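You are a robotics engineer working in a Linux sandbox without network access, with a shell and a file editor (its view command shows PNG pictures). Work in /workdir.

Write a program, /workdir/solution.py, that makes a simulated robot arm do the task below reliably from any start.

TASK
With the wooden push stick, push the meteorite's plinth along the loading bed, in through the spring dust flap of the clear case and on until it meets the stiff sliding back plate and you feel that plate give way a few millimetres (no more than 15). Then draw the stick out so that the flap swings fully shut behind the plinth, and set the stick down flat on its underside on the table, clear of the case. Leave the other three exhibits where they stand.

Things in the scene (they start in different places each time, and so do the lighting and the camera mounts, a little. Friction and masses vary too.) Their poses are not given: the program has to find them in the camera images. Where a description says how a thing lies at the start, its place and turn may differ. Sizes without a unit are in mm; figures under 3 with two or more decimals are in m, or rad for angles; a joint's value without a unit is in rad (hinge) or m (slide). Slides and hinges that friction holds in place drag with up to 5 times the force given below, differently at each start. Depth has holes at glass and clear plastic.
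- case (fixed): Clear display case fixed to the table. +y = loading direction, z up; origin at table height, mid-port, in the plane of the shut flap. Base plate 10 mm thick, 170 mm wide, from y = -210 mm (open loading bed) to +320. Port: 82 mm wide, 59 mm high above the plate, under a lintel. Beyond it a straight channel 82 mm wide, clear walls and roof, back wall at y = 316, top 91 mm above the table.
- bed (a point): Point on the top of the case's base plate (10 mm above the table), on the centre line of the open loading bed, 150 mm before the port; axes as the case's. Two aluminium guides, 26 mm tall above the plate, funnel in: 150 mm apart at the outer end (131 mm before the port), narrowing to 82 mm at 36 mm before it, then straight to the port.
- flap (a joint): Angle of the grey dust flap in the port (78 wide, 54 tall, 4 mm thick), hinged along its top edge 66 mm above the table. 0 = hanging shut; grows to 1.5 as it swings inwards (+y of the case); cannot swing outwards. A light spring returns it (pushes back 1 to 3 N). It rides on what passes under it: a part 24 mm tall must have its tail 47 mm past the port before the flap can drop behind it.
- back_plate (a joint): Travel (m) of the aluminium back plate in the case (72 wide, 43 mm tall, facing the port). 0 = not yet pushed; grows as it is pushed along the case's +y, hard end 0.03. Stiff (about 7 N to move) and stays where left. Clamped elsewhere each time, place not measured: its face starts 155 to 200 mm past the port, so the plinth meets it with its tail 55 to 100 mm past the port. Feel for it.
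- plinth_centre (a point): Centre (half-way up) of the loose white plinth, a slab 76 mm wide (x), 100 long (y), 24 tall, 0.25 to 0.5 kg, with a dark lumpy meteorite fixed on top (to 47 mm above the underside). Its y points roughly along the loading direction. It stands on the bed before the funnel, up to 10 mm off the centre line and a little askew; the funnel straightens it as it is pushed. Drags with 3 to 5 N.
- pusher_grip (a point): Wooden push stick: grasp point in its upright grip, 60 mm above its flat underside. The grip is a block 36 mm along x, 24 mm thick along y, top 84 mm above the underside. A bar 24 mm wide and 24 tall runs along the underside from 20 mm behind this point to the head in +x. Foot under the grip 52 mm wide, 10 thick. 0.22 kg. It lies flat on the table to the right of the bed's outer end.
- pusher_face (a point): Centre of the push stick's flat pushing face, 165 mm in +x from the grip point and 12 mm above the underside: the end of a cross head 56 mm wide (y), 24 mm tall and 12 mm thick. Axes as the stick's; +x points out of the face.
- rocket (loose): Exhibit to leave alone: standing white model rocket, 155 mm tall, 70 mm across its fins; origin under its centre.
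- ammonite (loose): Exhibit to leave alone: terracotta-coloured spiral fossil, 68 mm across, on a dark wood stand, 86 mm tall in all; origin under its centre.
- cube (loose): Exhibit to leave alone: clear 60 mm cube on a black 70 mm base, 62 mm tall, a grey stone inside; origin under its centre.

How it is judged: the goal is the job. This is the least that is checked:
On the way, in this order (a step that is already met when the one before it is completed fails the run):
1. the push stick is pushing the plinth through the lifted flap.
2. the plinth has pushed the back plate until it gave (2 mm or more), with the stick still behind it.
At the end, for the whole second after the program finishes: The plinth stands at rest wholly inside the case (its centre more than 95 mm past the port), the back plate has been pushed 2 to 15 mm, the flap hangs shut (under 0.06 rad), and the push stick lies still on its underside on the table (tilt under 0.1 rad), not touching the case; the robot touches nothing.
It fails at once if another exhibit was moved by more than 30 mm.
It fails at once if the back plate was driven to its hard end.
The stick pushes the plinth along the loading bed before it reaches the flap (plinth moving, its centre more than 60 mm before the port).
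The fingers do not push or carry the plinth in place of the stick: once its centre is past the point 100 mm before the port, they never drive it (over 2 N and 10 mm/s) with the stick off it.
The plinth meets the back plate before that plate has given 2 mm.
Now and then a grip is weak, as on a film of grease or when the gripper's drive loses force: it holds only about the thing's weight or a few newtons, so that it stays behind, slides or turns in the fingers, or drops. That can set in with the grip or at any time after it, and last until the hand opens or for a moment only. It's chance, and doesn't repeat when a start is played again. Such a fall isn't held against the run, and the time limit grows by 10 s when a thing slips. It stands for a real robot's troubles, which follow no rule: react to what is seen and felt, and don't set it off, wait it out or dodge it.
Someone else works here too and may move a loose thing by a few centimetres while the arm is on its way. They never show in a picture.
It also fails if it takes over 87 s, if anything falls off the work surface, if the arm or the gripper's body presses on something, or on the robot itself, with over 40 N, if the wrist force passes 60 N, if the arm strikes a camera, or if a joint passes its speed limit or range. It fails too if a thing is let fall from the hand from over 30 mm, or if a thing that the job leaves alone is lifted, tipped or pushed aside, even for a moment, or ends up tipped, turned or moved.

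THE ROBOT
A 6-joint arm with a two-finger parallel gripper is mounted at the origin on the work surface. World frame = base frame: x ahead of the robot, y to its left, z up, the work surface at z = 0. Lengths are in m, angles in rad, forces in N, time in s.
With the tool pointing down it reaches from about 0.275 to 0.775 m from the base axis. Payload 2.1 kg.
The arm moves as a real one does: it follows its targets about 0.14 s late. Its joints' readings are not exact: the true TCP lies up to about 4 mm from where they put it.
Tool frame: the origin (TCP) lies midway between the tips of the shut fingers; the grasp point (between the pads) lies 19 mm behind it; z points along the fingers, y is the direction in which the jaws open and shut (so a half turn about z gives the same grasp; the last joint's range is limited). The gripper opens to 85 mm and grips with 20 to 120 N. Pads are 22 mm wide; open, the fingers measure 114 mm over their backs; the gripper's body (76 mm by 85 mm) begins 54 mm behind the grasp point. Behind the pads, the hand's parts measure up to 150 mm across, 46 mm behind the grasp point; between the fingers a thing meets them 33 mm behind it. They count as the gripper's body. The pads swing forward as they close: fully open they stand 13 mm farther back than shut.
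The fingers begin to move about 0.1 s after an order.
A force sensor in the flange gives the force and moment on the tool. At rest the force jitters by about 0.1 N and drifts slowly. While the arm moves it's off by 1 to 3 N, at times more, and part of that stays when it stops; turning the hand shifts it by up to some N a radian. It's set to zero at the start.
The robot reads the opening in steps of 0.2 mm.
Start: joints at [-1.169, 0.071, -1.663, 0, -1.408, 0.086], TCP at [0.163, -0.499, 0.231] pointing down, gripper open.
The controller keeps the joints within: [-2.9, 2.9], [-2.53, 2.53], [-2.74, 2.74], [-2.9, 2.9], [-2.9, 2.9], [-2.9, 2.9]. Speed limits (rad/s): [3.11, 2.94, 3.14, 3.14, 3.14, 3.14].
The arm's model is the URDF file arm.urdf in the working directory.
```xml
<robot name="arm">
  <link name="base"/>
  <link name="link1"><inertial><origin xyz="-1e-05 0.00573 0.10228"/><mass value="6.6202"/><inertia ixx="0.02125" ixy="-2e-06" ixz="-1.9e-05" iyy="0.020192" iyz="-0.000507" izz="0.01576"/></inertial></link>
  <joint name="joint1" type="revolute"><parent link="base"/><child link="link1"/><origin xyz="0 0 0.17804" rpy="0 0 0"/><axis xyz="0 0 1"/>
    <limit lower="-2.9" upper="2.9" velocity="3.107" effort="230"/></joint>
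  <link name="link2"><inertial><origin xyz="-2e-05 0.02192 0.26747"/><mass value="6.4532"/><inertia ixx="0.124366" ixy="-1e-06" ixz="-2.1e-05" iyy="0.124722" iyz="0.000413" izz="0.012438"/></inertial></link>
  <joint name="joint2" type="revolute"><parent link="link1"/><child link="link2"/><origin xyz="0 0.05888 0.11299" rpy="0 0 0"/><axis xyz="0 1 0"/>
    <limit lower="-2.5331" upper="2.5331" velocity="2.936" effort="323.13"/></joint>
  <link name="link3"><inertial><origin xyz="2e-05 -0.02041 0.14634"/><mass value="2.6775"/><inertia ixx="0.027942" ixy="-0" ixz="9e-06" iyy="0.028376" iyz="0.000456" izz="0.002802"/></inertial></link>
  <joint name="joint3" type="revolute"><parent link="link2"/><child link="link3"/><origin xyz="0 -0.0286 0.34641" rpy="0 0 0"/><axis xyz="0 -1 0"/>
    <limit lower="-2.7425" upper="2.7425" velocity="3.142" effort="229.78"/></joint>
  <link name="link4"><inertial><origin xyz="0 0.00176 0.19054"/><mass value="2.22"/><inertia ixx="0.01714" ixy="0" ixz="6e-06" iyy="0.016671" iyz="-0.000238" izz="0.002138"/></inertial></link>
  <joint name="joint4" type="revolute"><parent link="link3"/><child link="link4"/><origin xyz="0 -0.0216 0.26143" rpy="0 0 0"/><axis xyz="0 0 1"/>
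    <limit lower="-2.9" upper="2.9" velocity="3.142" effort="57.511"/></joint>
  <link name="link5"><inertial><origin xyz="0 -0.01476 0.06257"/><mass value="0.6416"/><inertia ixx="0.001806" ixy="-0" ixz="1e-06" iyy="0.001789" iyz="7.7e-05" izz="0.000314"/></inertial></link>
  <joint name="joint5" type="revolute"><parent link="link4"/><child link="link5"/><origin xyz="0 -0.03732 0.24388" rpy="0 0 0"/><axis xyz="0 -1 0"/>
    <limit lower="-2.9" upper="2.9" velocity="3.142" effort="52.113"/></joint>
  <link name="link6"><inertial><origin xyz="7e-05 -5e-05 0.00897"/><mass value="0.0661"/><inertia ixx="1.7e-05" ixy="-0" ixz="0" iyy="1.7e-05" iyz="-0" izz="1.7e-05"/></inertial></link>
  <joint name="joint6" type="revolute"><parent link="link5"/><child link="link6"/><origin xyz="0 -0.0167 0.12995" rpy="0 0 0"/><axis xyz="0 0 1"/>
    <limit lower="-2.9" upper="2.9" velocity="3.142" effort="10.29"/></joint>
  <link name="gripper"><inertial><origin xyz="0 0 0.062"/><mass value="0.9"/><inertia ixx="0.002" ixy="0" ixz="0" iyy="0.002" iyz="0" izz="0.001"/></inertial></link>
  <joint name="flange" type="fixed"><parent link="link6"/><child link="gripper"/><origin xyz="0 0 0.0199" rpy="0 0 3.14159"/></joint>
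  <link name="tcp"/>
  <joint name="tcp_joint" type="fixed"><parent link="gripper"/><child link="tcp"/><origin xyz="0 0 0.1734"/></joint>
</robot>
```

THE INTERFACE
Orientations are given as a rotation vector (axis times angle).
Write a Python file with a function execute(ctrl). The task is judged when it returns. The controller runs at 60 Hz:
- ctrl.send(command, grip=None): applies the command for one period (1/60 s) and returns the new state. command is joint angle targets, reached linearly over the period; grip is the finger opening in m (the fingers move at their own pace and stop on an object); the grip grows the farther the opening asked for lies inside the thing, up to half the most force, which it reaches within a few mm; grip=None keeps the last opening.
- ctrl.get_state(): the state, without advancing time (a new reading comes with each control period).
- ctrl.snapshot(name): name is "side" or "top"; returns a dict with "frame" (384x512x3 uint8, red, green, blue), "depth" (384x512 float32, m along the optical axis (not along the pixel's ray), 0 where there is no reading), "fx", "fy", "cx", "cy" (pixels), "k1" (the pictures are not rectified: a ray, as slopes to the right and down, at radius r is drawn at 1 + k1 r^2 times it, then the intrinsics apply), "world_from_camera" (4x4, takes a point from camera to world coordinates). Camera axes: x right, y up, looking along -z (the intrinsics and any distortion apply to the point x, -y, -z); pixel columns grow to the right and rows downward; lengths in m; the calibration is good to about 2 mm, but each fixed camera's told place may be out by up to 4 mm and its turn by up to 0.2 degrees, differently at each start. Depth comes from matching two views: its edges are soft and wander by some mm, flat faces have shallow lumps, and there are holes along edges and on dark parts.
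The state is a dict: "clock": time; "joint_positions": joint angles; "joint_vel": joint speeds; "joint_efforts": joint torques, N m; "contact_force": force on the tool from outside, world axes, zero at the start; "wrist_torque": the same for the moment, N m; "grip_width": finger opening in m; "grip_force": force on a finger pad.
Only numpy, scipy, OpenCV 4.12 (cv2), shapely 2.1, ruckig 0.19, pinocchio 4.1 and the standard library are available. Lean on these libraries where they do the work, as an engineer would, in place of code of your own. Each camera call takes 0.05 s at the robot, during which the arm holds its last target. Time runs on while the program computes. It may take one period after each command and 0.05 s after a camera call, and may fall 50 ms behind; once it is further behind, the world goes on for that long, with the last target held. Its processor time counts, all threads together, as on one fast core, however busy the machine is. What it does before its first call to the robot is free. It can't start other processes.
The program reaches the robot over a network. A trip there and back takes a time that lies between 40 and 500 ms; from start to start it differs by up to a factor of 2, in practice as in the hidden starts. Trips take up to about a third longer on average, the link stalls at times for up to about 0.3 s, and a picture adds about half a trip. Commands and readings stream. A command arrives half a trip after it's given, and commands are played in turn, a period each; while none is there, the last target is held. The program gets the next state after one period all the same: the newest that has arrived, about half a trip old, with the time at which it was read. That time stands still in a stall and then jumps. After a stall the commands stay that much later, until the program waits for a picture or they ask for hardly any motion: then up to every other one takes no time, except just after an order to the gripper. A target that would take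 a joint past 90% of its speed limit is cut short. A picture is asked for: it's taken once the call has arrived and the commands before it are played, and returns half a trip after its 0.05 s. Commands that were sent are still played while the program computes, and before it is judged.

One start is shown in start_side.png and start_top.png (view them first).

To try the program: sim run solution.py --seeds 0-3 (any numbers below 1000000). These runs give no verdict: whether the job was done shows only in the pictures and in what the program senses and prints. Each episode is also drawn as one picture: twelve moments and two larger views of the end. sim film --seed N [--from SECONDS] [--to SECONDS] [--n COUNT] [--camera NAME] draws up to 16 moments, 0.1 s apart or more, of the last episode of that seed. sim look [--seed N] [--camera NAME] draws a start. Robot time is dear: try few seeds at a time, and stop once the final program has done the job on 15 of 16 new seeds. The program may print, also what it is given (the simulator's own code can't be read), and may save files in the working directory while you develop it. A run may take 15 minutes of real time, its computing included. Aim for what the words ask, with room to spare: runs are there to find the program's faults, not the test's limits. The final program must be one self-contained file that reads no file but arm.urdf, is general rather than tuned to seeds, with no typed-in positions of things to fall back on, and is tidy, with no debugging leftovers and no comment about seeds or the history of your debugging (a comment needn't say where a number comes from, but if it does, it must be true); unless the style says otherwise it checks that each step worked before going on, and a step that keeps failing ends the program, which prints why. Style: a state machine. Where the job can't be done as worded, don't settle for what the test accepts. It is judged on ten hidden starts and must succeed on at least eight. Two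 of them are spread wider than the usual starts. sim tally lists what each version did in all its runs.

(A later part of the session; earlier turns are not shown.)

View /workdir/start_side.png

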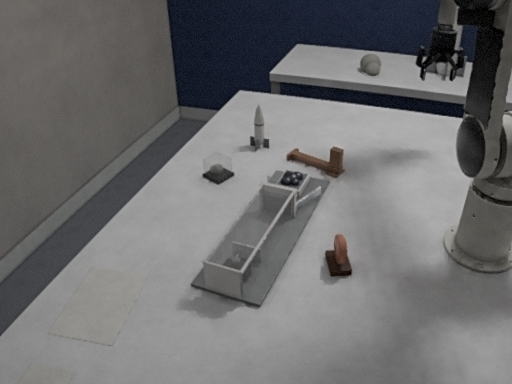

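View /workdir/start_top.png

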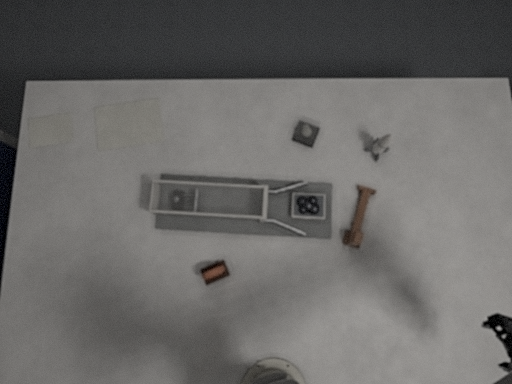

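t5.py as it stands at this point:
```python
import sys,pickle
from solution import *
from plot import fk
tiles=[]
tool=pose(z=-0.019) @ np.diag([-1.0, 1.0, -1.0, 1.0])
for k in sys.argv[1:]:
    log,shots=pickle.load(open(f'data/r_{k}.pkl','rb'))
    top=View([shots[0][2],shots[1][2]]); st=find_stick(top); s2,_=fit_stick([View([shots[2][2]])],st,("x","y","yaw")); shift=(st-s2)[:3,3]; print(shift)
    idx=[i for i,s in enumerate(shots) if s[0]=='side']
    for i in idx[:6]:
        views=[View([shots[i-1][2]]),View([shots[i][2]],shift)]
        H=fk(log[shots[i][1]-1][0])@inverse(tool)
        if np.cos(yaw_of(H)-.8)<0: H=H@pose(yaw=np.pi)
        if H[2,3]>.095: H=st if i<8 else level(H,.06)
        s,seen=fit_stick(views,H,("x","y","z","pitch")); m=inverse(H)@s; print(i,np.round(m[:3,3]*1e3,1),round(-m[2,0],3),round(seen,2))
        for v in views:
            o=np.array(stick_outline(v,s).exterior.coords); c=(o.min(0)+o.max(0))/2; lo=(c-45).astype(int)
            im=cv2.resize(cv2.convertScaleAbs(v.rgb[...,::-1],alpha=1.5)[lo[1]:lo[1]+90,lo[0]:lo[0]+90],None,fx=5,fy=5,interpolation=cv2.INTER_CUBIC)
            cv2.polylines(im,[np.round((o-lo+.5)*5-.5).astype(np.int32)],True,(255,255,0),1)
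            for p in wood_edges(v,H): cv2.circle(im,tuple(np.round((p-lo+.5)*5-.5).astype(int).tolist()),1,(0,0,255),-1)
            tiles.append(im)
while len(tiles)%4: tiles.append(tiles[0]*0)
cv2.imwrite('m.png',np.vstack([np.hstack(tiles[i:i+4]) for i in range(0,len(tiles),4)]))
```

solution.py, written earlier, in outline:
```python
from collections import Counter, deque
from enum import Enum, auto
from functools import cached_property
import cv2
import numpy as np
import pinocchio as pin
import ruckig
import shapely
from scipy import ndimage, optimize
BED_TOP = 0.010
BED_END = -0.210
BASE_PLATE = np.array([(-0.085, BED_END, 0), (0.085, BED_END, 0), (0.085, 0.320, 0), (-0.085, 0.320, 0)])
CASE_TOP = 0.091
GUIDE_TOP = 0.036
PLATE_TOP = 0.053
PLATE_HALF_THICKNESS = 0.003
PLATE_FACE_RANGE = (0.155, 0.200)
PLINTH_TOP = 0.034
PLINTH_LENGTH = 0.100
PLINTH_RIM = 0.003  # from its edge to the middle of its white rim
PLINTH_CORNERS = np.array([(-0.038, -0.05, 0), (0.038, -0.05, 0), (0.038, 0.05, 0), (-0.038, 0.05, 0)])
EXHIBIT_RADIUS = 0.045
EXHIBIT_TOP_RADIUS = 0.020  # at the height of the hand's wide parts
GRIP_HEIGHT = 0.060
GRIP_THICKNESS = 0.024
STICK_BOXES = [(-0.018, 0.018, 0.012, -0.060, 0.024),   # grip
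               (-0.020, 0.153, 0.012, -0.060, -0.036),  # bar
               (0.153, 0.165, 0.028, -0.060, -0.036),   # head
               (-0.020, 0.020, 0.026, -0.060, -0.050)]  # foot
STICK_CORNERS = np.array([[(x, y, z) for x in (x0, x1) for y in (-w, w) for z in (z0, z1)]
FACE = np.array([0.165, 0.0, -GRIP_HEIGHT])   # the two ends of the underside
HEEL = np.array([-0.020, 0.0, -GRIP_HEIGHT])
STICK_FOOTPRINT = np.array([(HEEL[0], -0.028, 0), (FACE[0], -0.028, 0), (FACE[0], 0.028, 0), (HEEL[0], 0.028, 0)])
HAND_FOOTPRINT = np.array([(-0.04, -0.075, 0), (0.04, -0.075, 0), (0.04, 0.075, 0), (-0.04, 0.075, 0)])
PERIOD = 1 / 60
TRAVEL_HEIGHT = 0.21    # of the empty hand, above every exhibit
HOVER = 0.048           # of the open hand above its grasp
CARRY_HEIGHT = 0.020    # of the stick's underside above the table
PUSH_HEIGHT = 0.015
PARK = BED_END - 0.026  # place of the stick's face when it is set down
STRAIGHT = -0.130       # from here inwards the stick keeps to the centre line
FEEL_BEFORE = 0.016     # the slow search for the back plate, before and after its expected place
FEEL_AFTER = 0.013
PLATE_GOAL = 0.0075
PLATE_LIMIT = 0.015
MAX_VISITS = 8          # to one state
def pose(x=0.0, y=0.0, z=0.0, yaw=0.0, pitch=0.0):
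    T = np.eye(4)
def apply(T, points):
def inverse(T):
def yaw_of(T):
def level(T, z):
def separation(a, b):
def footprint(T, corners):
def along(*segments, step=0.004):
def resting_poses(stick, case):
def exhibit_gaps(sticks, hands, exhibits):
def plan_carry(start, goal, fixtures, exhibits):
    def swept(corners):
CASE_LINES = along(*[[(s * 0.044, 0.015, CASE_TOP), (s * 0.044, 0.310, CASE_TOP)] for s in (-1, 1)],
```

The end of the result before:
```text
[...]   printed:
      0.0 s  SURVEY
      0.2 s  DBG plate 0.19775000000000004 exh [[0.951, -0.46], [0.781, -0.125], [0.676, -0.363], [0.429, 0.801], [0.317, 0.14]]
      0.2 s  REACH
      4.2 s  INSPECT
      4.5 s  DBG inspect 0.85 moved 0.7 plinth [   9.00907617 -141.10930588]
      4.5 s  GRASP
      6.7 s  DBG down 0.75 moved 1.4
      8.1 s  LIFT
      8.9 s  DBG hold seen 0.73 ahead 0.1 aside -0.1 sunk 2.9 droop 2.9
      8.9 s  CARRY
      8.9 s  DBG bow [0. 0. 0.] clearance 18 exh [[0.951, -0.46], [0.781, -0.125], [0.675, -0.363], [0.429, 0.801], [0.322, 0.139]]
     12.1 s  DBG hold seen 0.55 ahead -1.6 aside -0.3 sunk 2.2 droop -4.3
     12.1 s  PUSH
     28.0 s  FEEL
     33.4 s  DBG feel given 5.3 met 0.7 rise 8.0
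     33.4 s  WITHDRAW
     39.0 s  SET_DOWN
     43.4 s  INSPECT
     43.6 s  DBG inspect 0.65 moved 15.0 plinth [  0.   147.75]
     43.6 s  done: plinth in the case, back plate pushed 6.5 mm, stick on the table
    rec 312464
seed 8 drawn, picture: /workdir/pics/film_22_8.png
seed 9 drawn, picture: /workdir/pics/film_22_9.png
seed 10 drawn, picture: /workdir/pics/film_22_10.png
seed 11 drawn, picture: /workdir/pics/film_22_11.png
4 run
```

```bash
cd /workdir; python3 t5.py 304159; cp m.png m2.png; python3 t5.py 313511; python3 - <<'E'
import pickle,numpy as np
for k in (334883,313511,341139,312464,304159):
    log,_=pickle.load(open(f'data/r_{k}.pkl','rb')); q=np.array([l[0] for l in log]); v=np.abs(np.diff(q,axis=0))*60; i=np.unravel_index(v.argmax(),v.shape); mv=np.abs([l[2]['joint_vel'] for l in log]); j=np.unravel_index(mv.argmax(),mv.shape)
    print(k,v.max(),i,log[i[0]][2]['clock'],mv.max(),j,np.round(q[0],2),np.round(q[i[0]],2),np.round(q[-1],2))
E
```

View /workdir/m2.png

View /workdir/m.png

View /workdir/pics/film_22_8.png

```text
[-3.46426749e-05 -2.68609925e-03  0.00000000e+00]
2 [ 0.  -0.   0.3] 0.001 0.97
4 [-0.2  1.6  1.4] 0.001 0.48
6 [1.  0.1 1. ] 0.003 0.55
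8 [  0.6 -11.8  -9.3] -0.015 0.39
10 [0.5 0.6 1.5] 0.001 0.48
12 [-0.1 -9.2  1.7] 0.001 0.47
[ 0.00257995 -0.01716053  0.        ]
2 [ 0.2 -0.3 -0.4] 0.007 0.96
4 [-20.2  -7.6   0.1] 0.008 0.6
6 [-20.1  -6.9   1.1] 0.014 0.64
8 [ 1.3 -7.8  1.3] 0.012 0.55
10 [ 0.7 -2.4 -3.7] -0.023 0.55
12 [ -8.8  -9.3 -13.4] -0.063 0.62
334883 1.850616718133824 (np.int64(72), np.int64(5)) 2.2 1.7816131629239376 (np.int64(119), np.int64(5)) [-1.17  0.07 -1.66  0.   -1.41  0.09] [-0.9   0.01 -1.77 -0.   -1.37  1.08] [-0.51  0.19 -1.83 -0.   -1.12  2.41]
313511 1.7914084268378527 (np.int64(96), np.int64(5)) 2.2917 1.7421050873579345 (np.int64(107), np.int64(5)) [-1.17  0.07 -1.66  0.   -1.41  0.09] [-0.77 -0.08 -1.87 -0.   -1.35  1.74] [-0.46  0.81 -1.   -0.   -1.34  1.31]
341139 1.7102142640660878 (np.int64(80), np.int64(5)) 2.175 1.664763592865501 (np.int64(100), np.int64(5)) [-1.17  0.07 -1.66  0.   -1.41  0.09] [-0.92  0.02 -1.75 -0.   -1.37  1.23] [-0.49  0.32 -1.67 -0.   -1.15  1.21]
312464 1.7521783195316876 (np.int64(60), np.int64(5)) 2.0417 1.685816642775098 (np.int64(89), np.int64(5)) [-1.17  0.07 -1.66  0.   -1.41  0.09] [-1.02  0.1  -1.66 -0.   -1.39  0.68] [-0.25  0.03 -2.   -0.   -1.11  1.49]
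304159 0.7545406540717825 (np.int64(81), np.int64(0)) 2.3667 0.7472450894956361 (np.int64(102), np.int64(0)) [-1.17  0.07 -1.66  0.   -1.41  0.09] [-0.7  -0.15 -1.93  0.   -1.36 -0.37] [-0.41 -0.08 -2.11 -0.   -1.11 -1.58]
```

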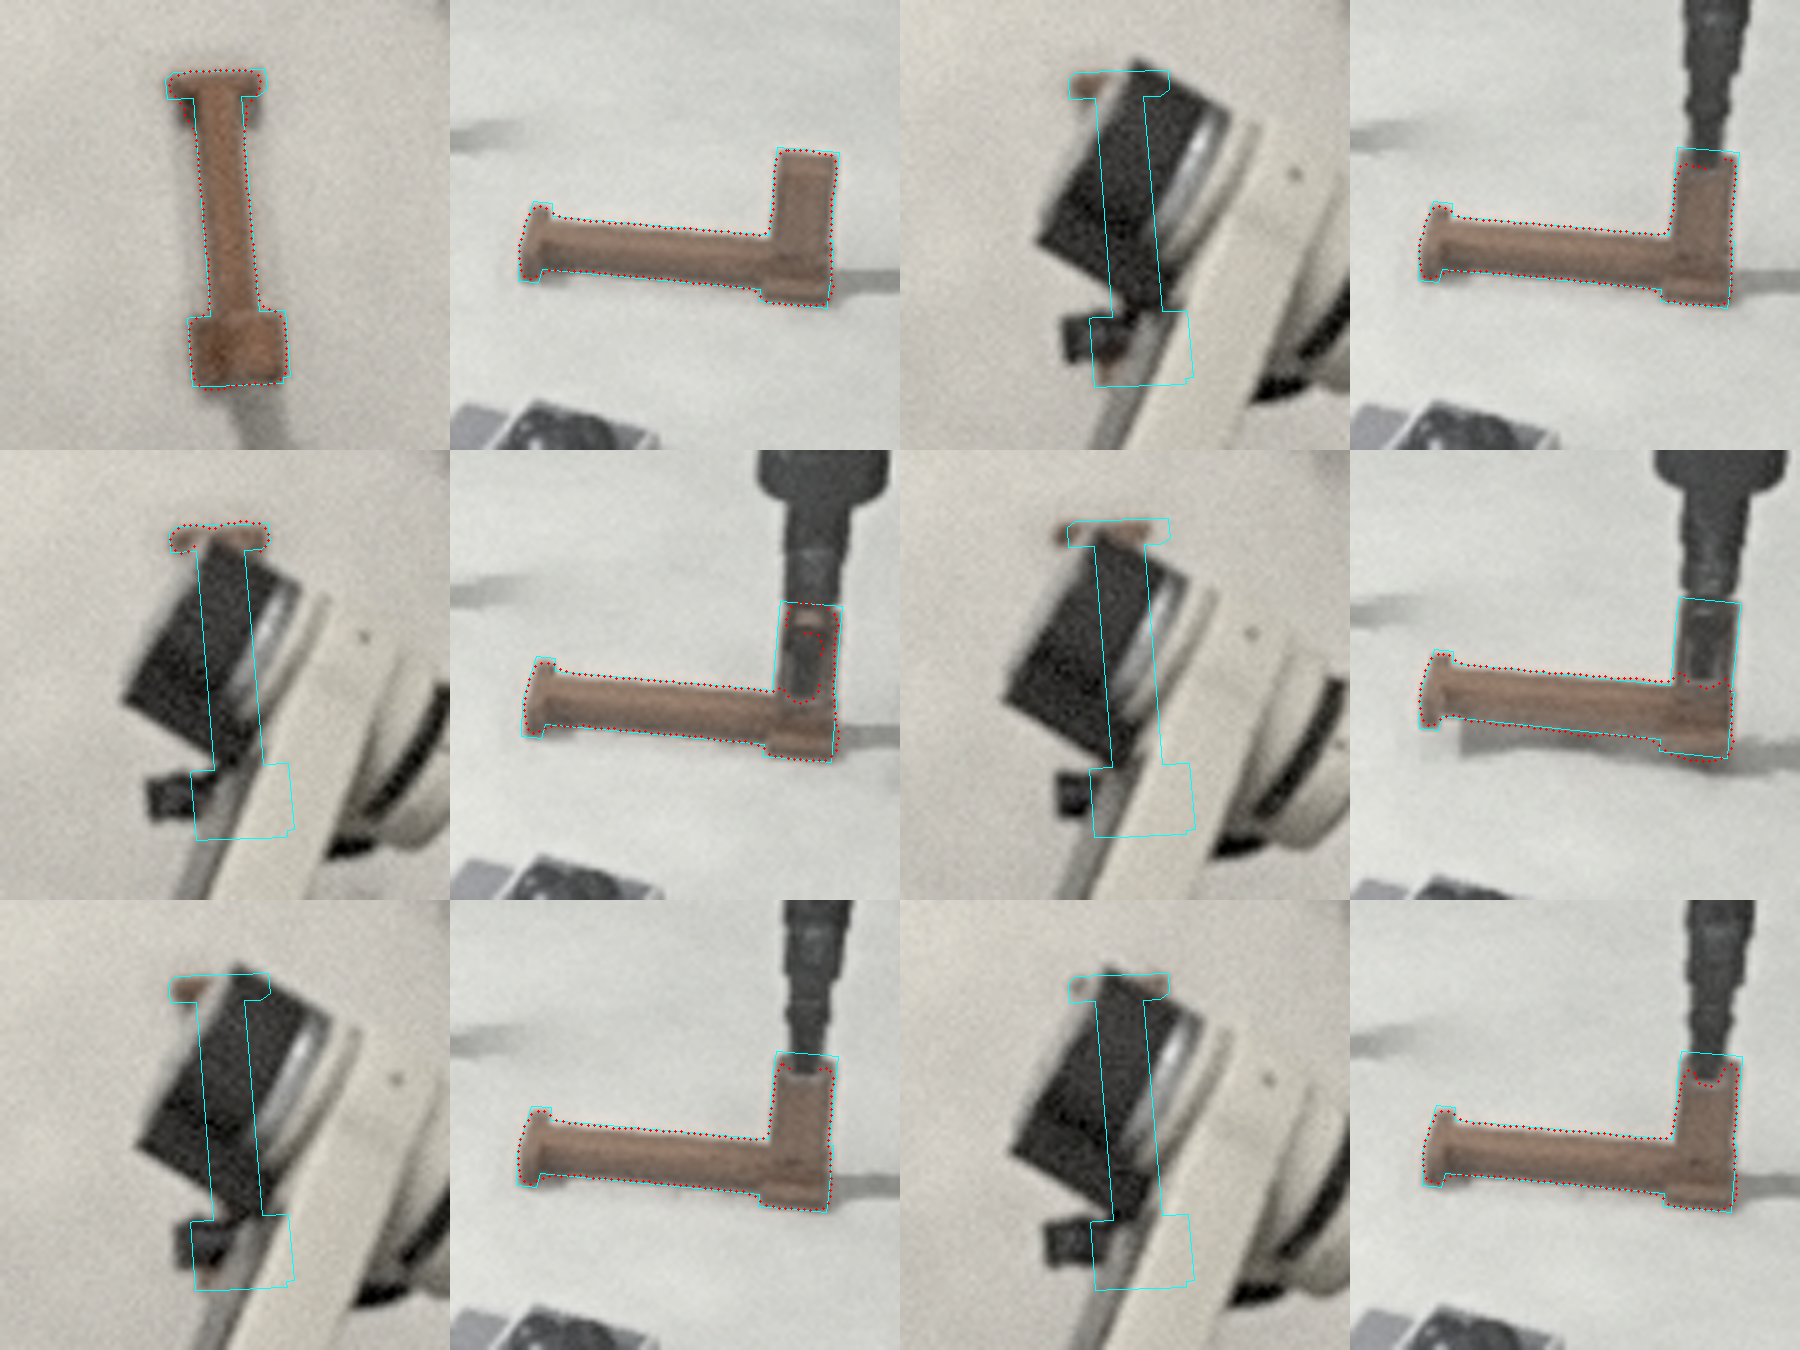

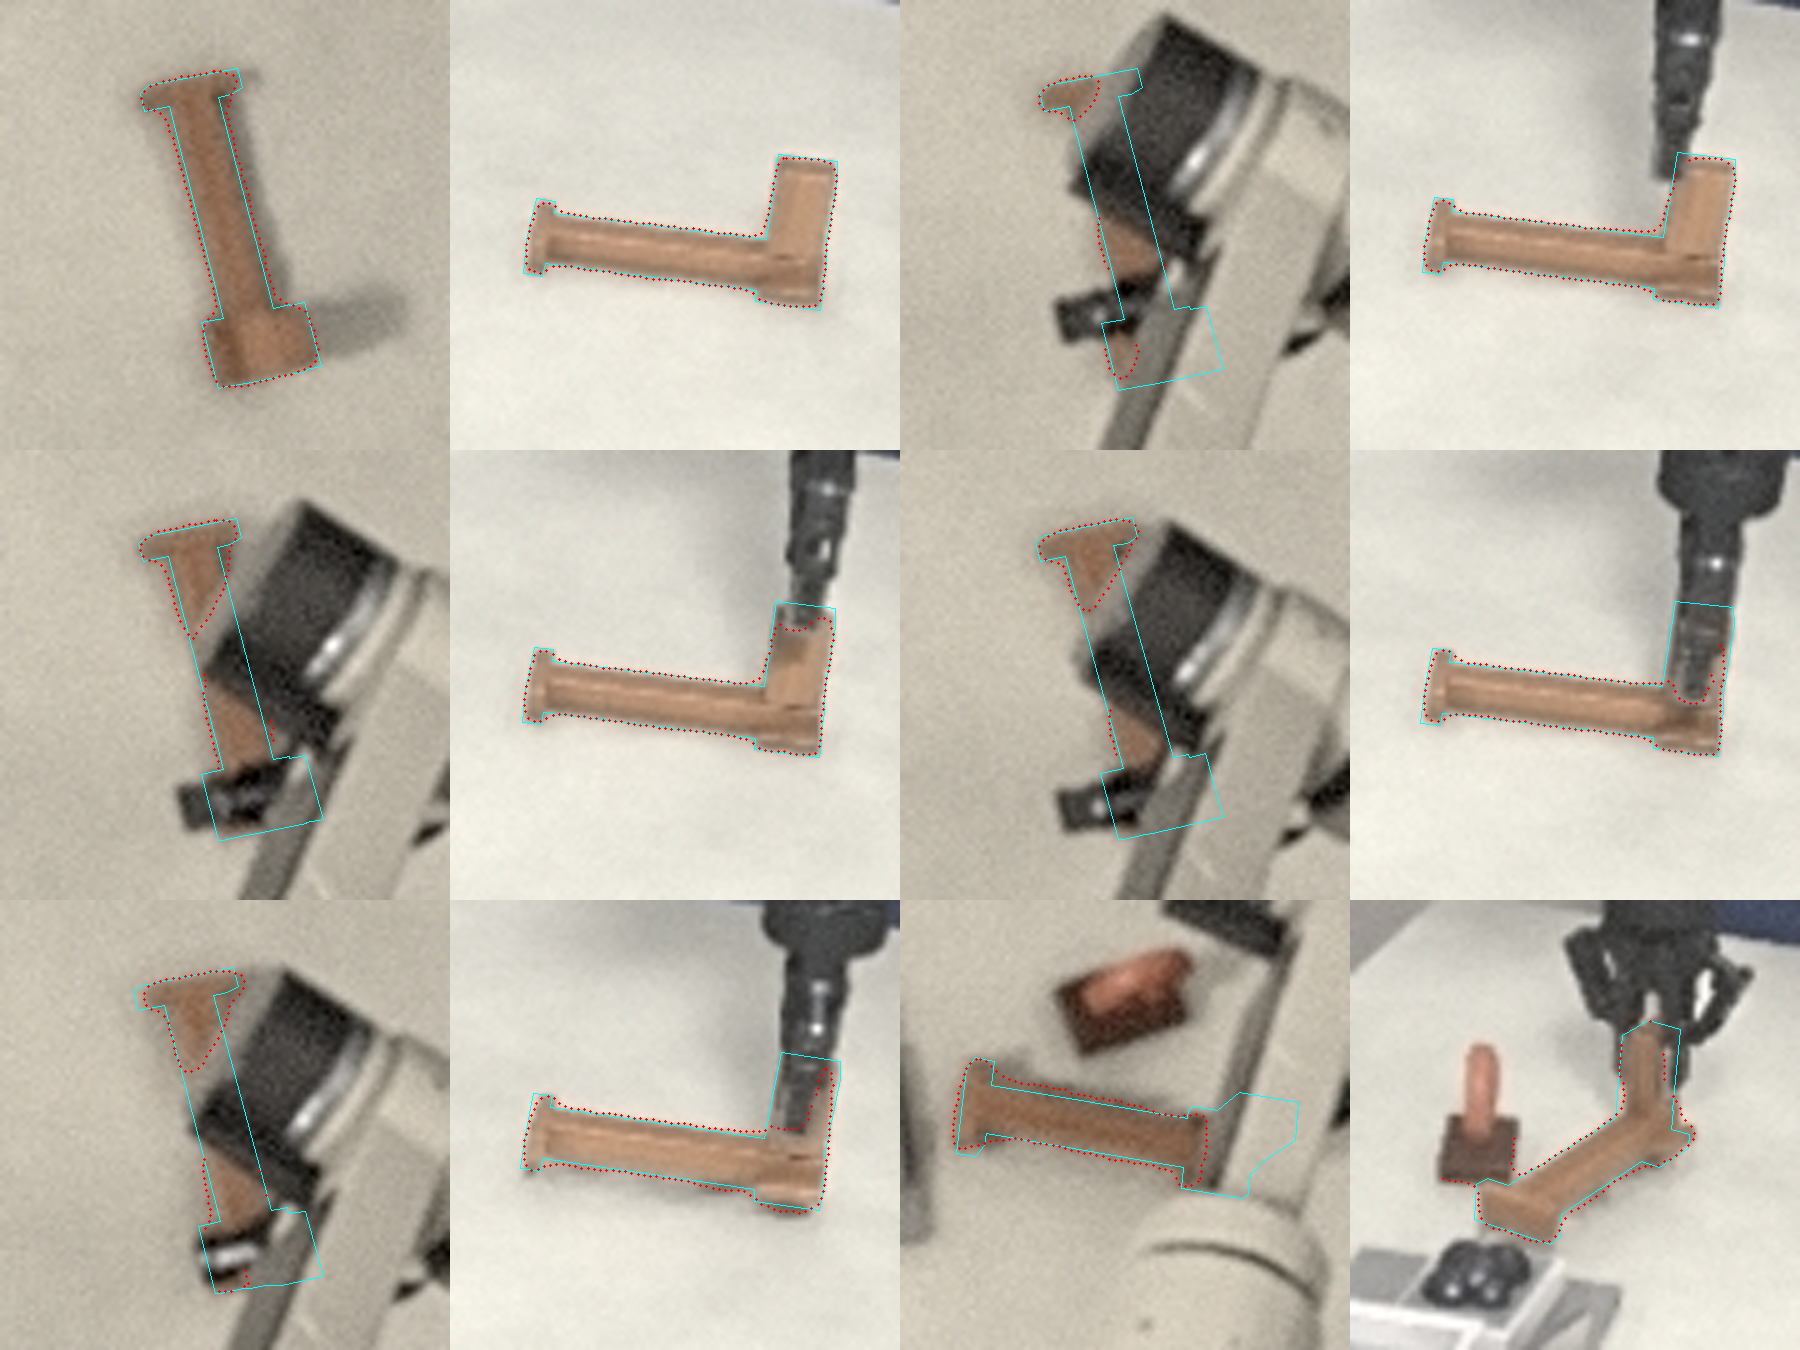

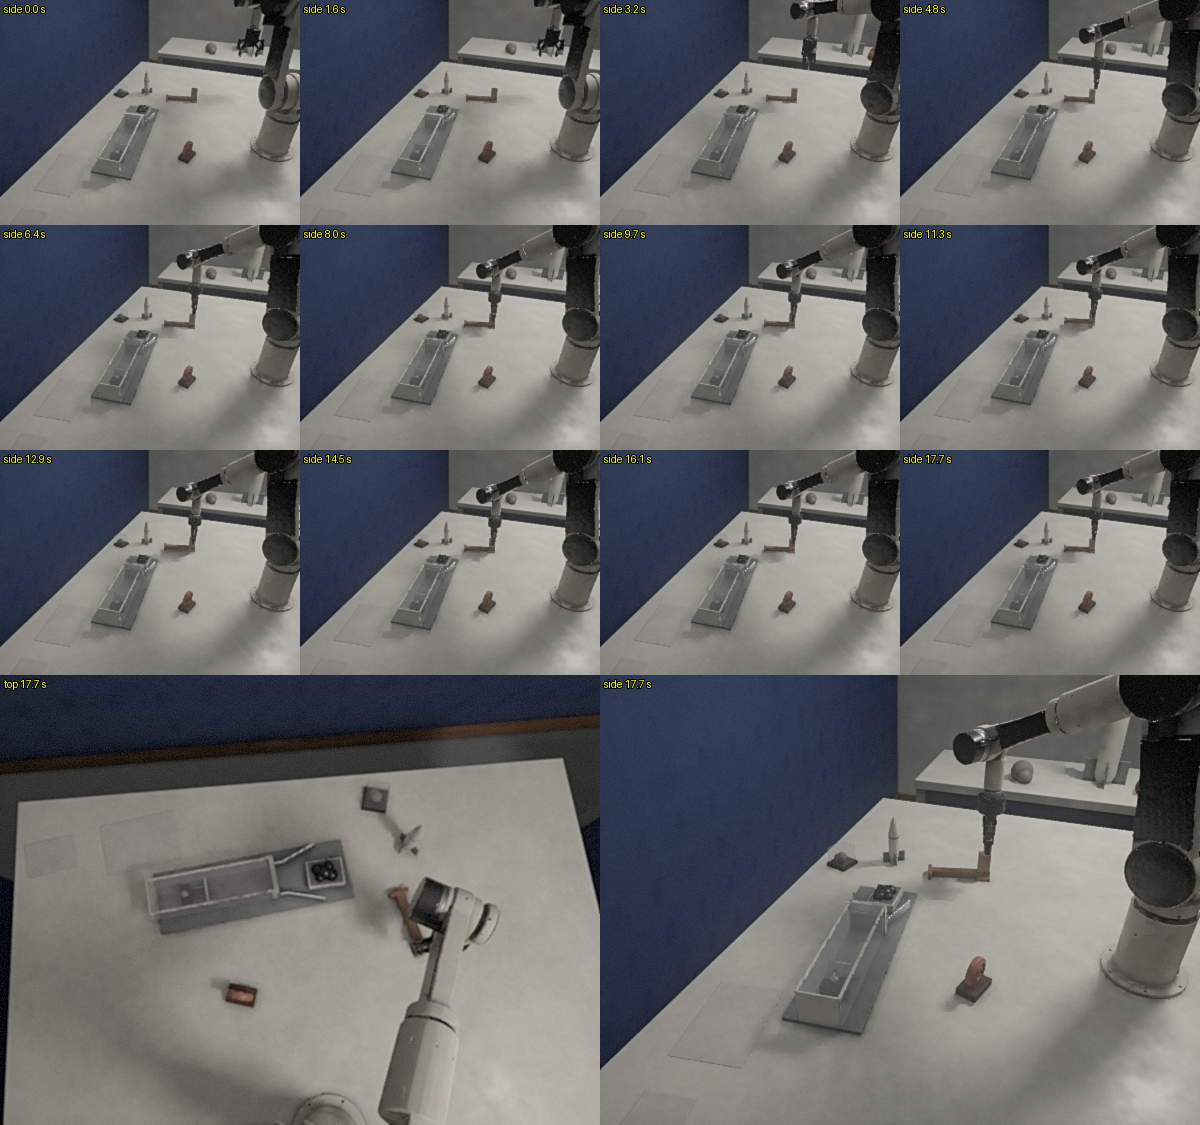

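```bash
cd /workdir; python3 plot.py 304159 43 80; cat > t7.py <<'E'
import glob,pickle,solution
from solution import *
np.set_printoptions(suppress=True,precision=3,linewidth=200)
seen=set()
for f in sorted(glob.glob('data/*.pkl')):
    D=pickle.load(open(f,'rb')); shot=D['top'][0] if isinstance(D,dict) else D[1][0][2]
    key=int(shot['world_from_camera'][0,3]*1e6)
    if key in seen: continue
    seen.add(key); top=View([shot]); case=find_case(top); st=find_stick(top)
    ex=[e for e in find_exhibits(top,case,st)]; loc=[apply(inverse(case),np.r_[e,0])[:2] for e in ex]
    i=np.argmin([np.linalg.norm(l-[0,-.39]) for l in loc]); uv=top.project(np.r_[ex[i],.05]).astype(int)
    px=np.stack(np.meshgrid(np.arange(uv[0]-20,uv[0]+20),np.arange(uv[1]-20,uv[1]+20)),-1); d=top.depth[px[...,1],px[...,0]]; P=(top.origin+top.rays(px)*d[...,None])[d>0]
    hi=P[P[:,2]>P[:,2].max()-.04]
    print(f,case[:2,3],round(np.degrees(yaw_of(case)),1),'nearest',loc[i],'zmax',P[:,2].max().round(3),'top-median',hi[:,:2].mean(0)-ex[i])
E
python3 t7.py
```

View /workdir/p.png

```text
data/r_304159.pkl [0.465 0.18 ] -5.7 nearest [ 0.277 -0.45 ] zmax 0.137 top-median [-0.    -0.001]
data/r_304561.pkl [0.568 0.123] 9.3 nearest [ 0.055 -0.469] zmax 0.137 top-median [ 0.002 -0.003]
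data/r_306699.pkl [0.559 0.062] -8.8 nearest [ 0.221 -0.322] zmax 0.075 top-median [ 0.001 -0.001]
data/r_312464.pkl [0.5   0.235] -9.6 nearest [-0.16  -0.125] zmax 0.154 top-median [-0.     0.001]
data/r_313511.pkl [0.659 0.024] 5.7 nearest [ 0.045 -0.356] zmax 0.083 top-median [ 0.002 -0.   ]
data/r_314075.pkl [0.516 0.219] -8.5 nearest [ 0.294 -0.261] zmax 0.019 top-median [ 0.035 -0.005]
data/r_315292.pkl [0.627 0.152] -4.5 nearest [ 0.077 -0.447] zmax 0.089 top-median [ 0.002 -0.   ]
data/r_320483.pkl [0.533 0.14 ] -10.1 nearest [ 0.278 -0.439] zmax 0.146 top-median [ 0.002 -0.005]
data/r_328389.pkl [0.568 0.17 ] 1.7 nearest [ 0.134 -0.517] zmax 0.096 top-median [ 0.004 -0.002]
data/r_334883.pkl [0.649 0.082] 5.9 nearest [ 0.025 -0.38 ] zmax 0.145 top-median [ 0.002 -0.002]
data/r_341139.pkl [0.535 0.089] -7.3 nearest [ 0.242 -0.364] zmax 0.08 top-median [ 0.002 -0.001]
data/r_343051.pkl [0.498 0.222] -2.5 nearest [ 0.223 -0.6  ] zmax 0.137 top-median [ 0.004 -0.001]
```

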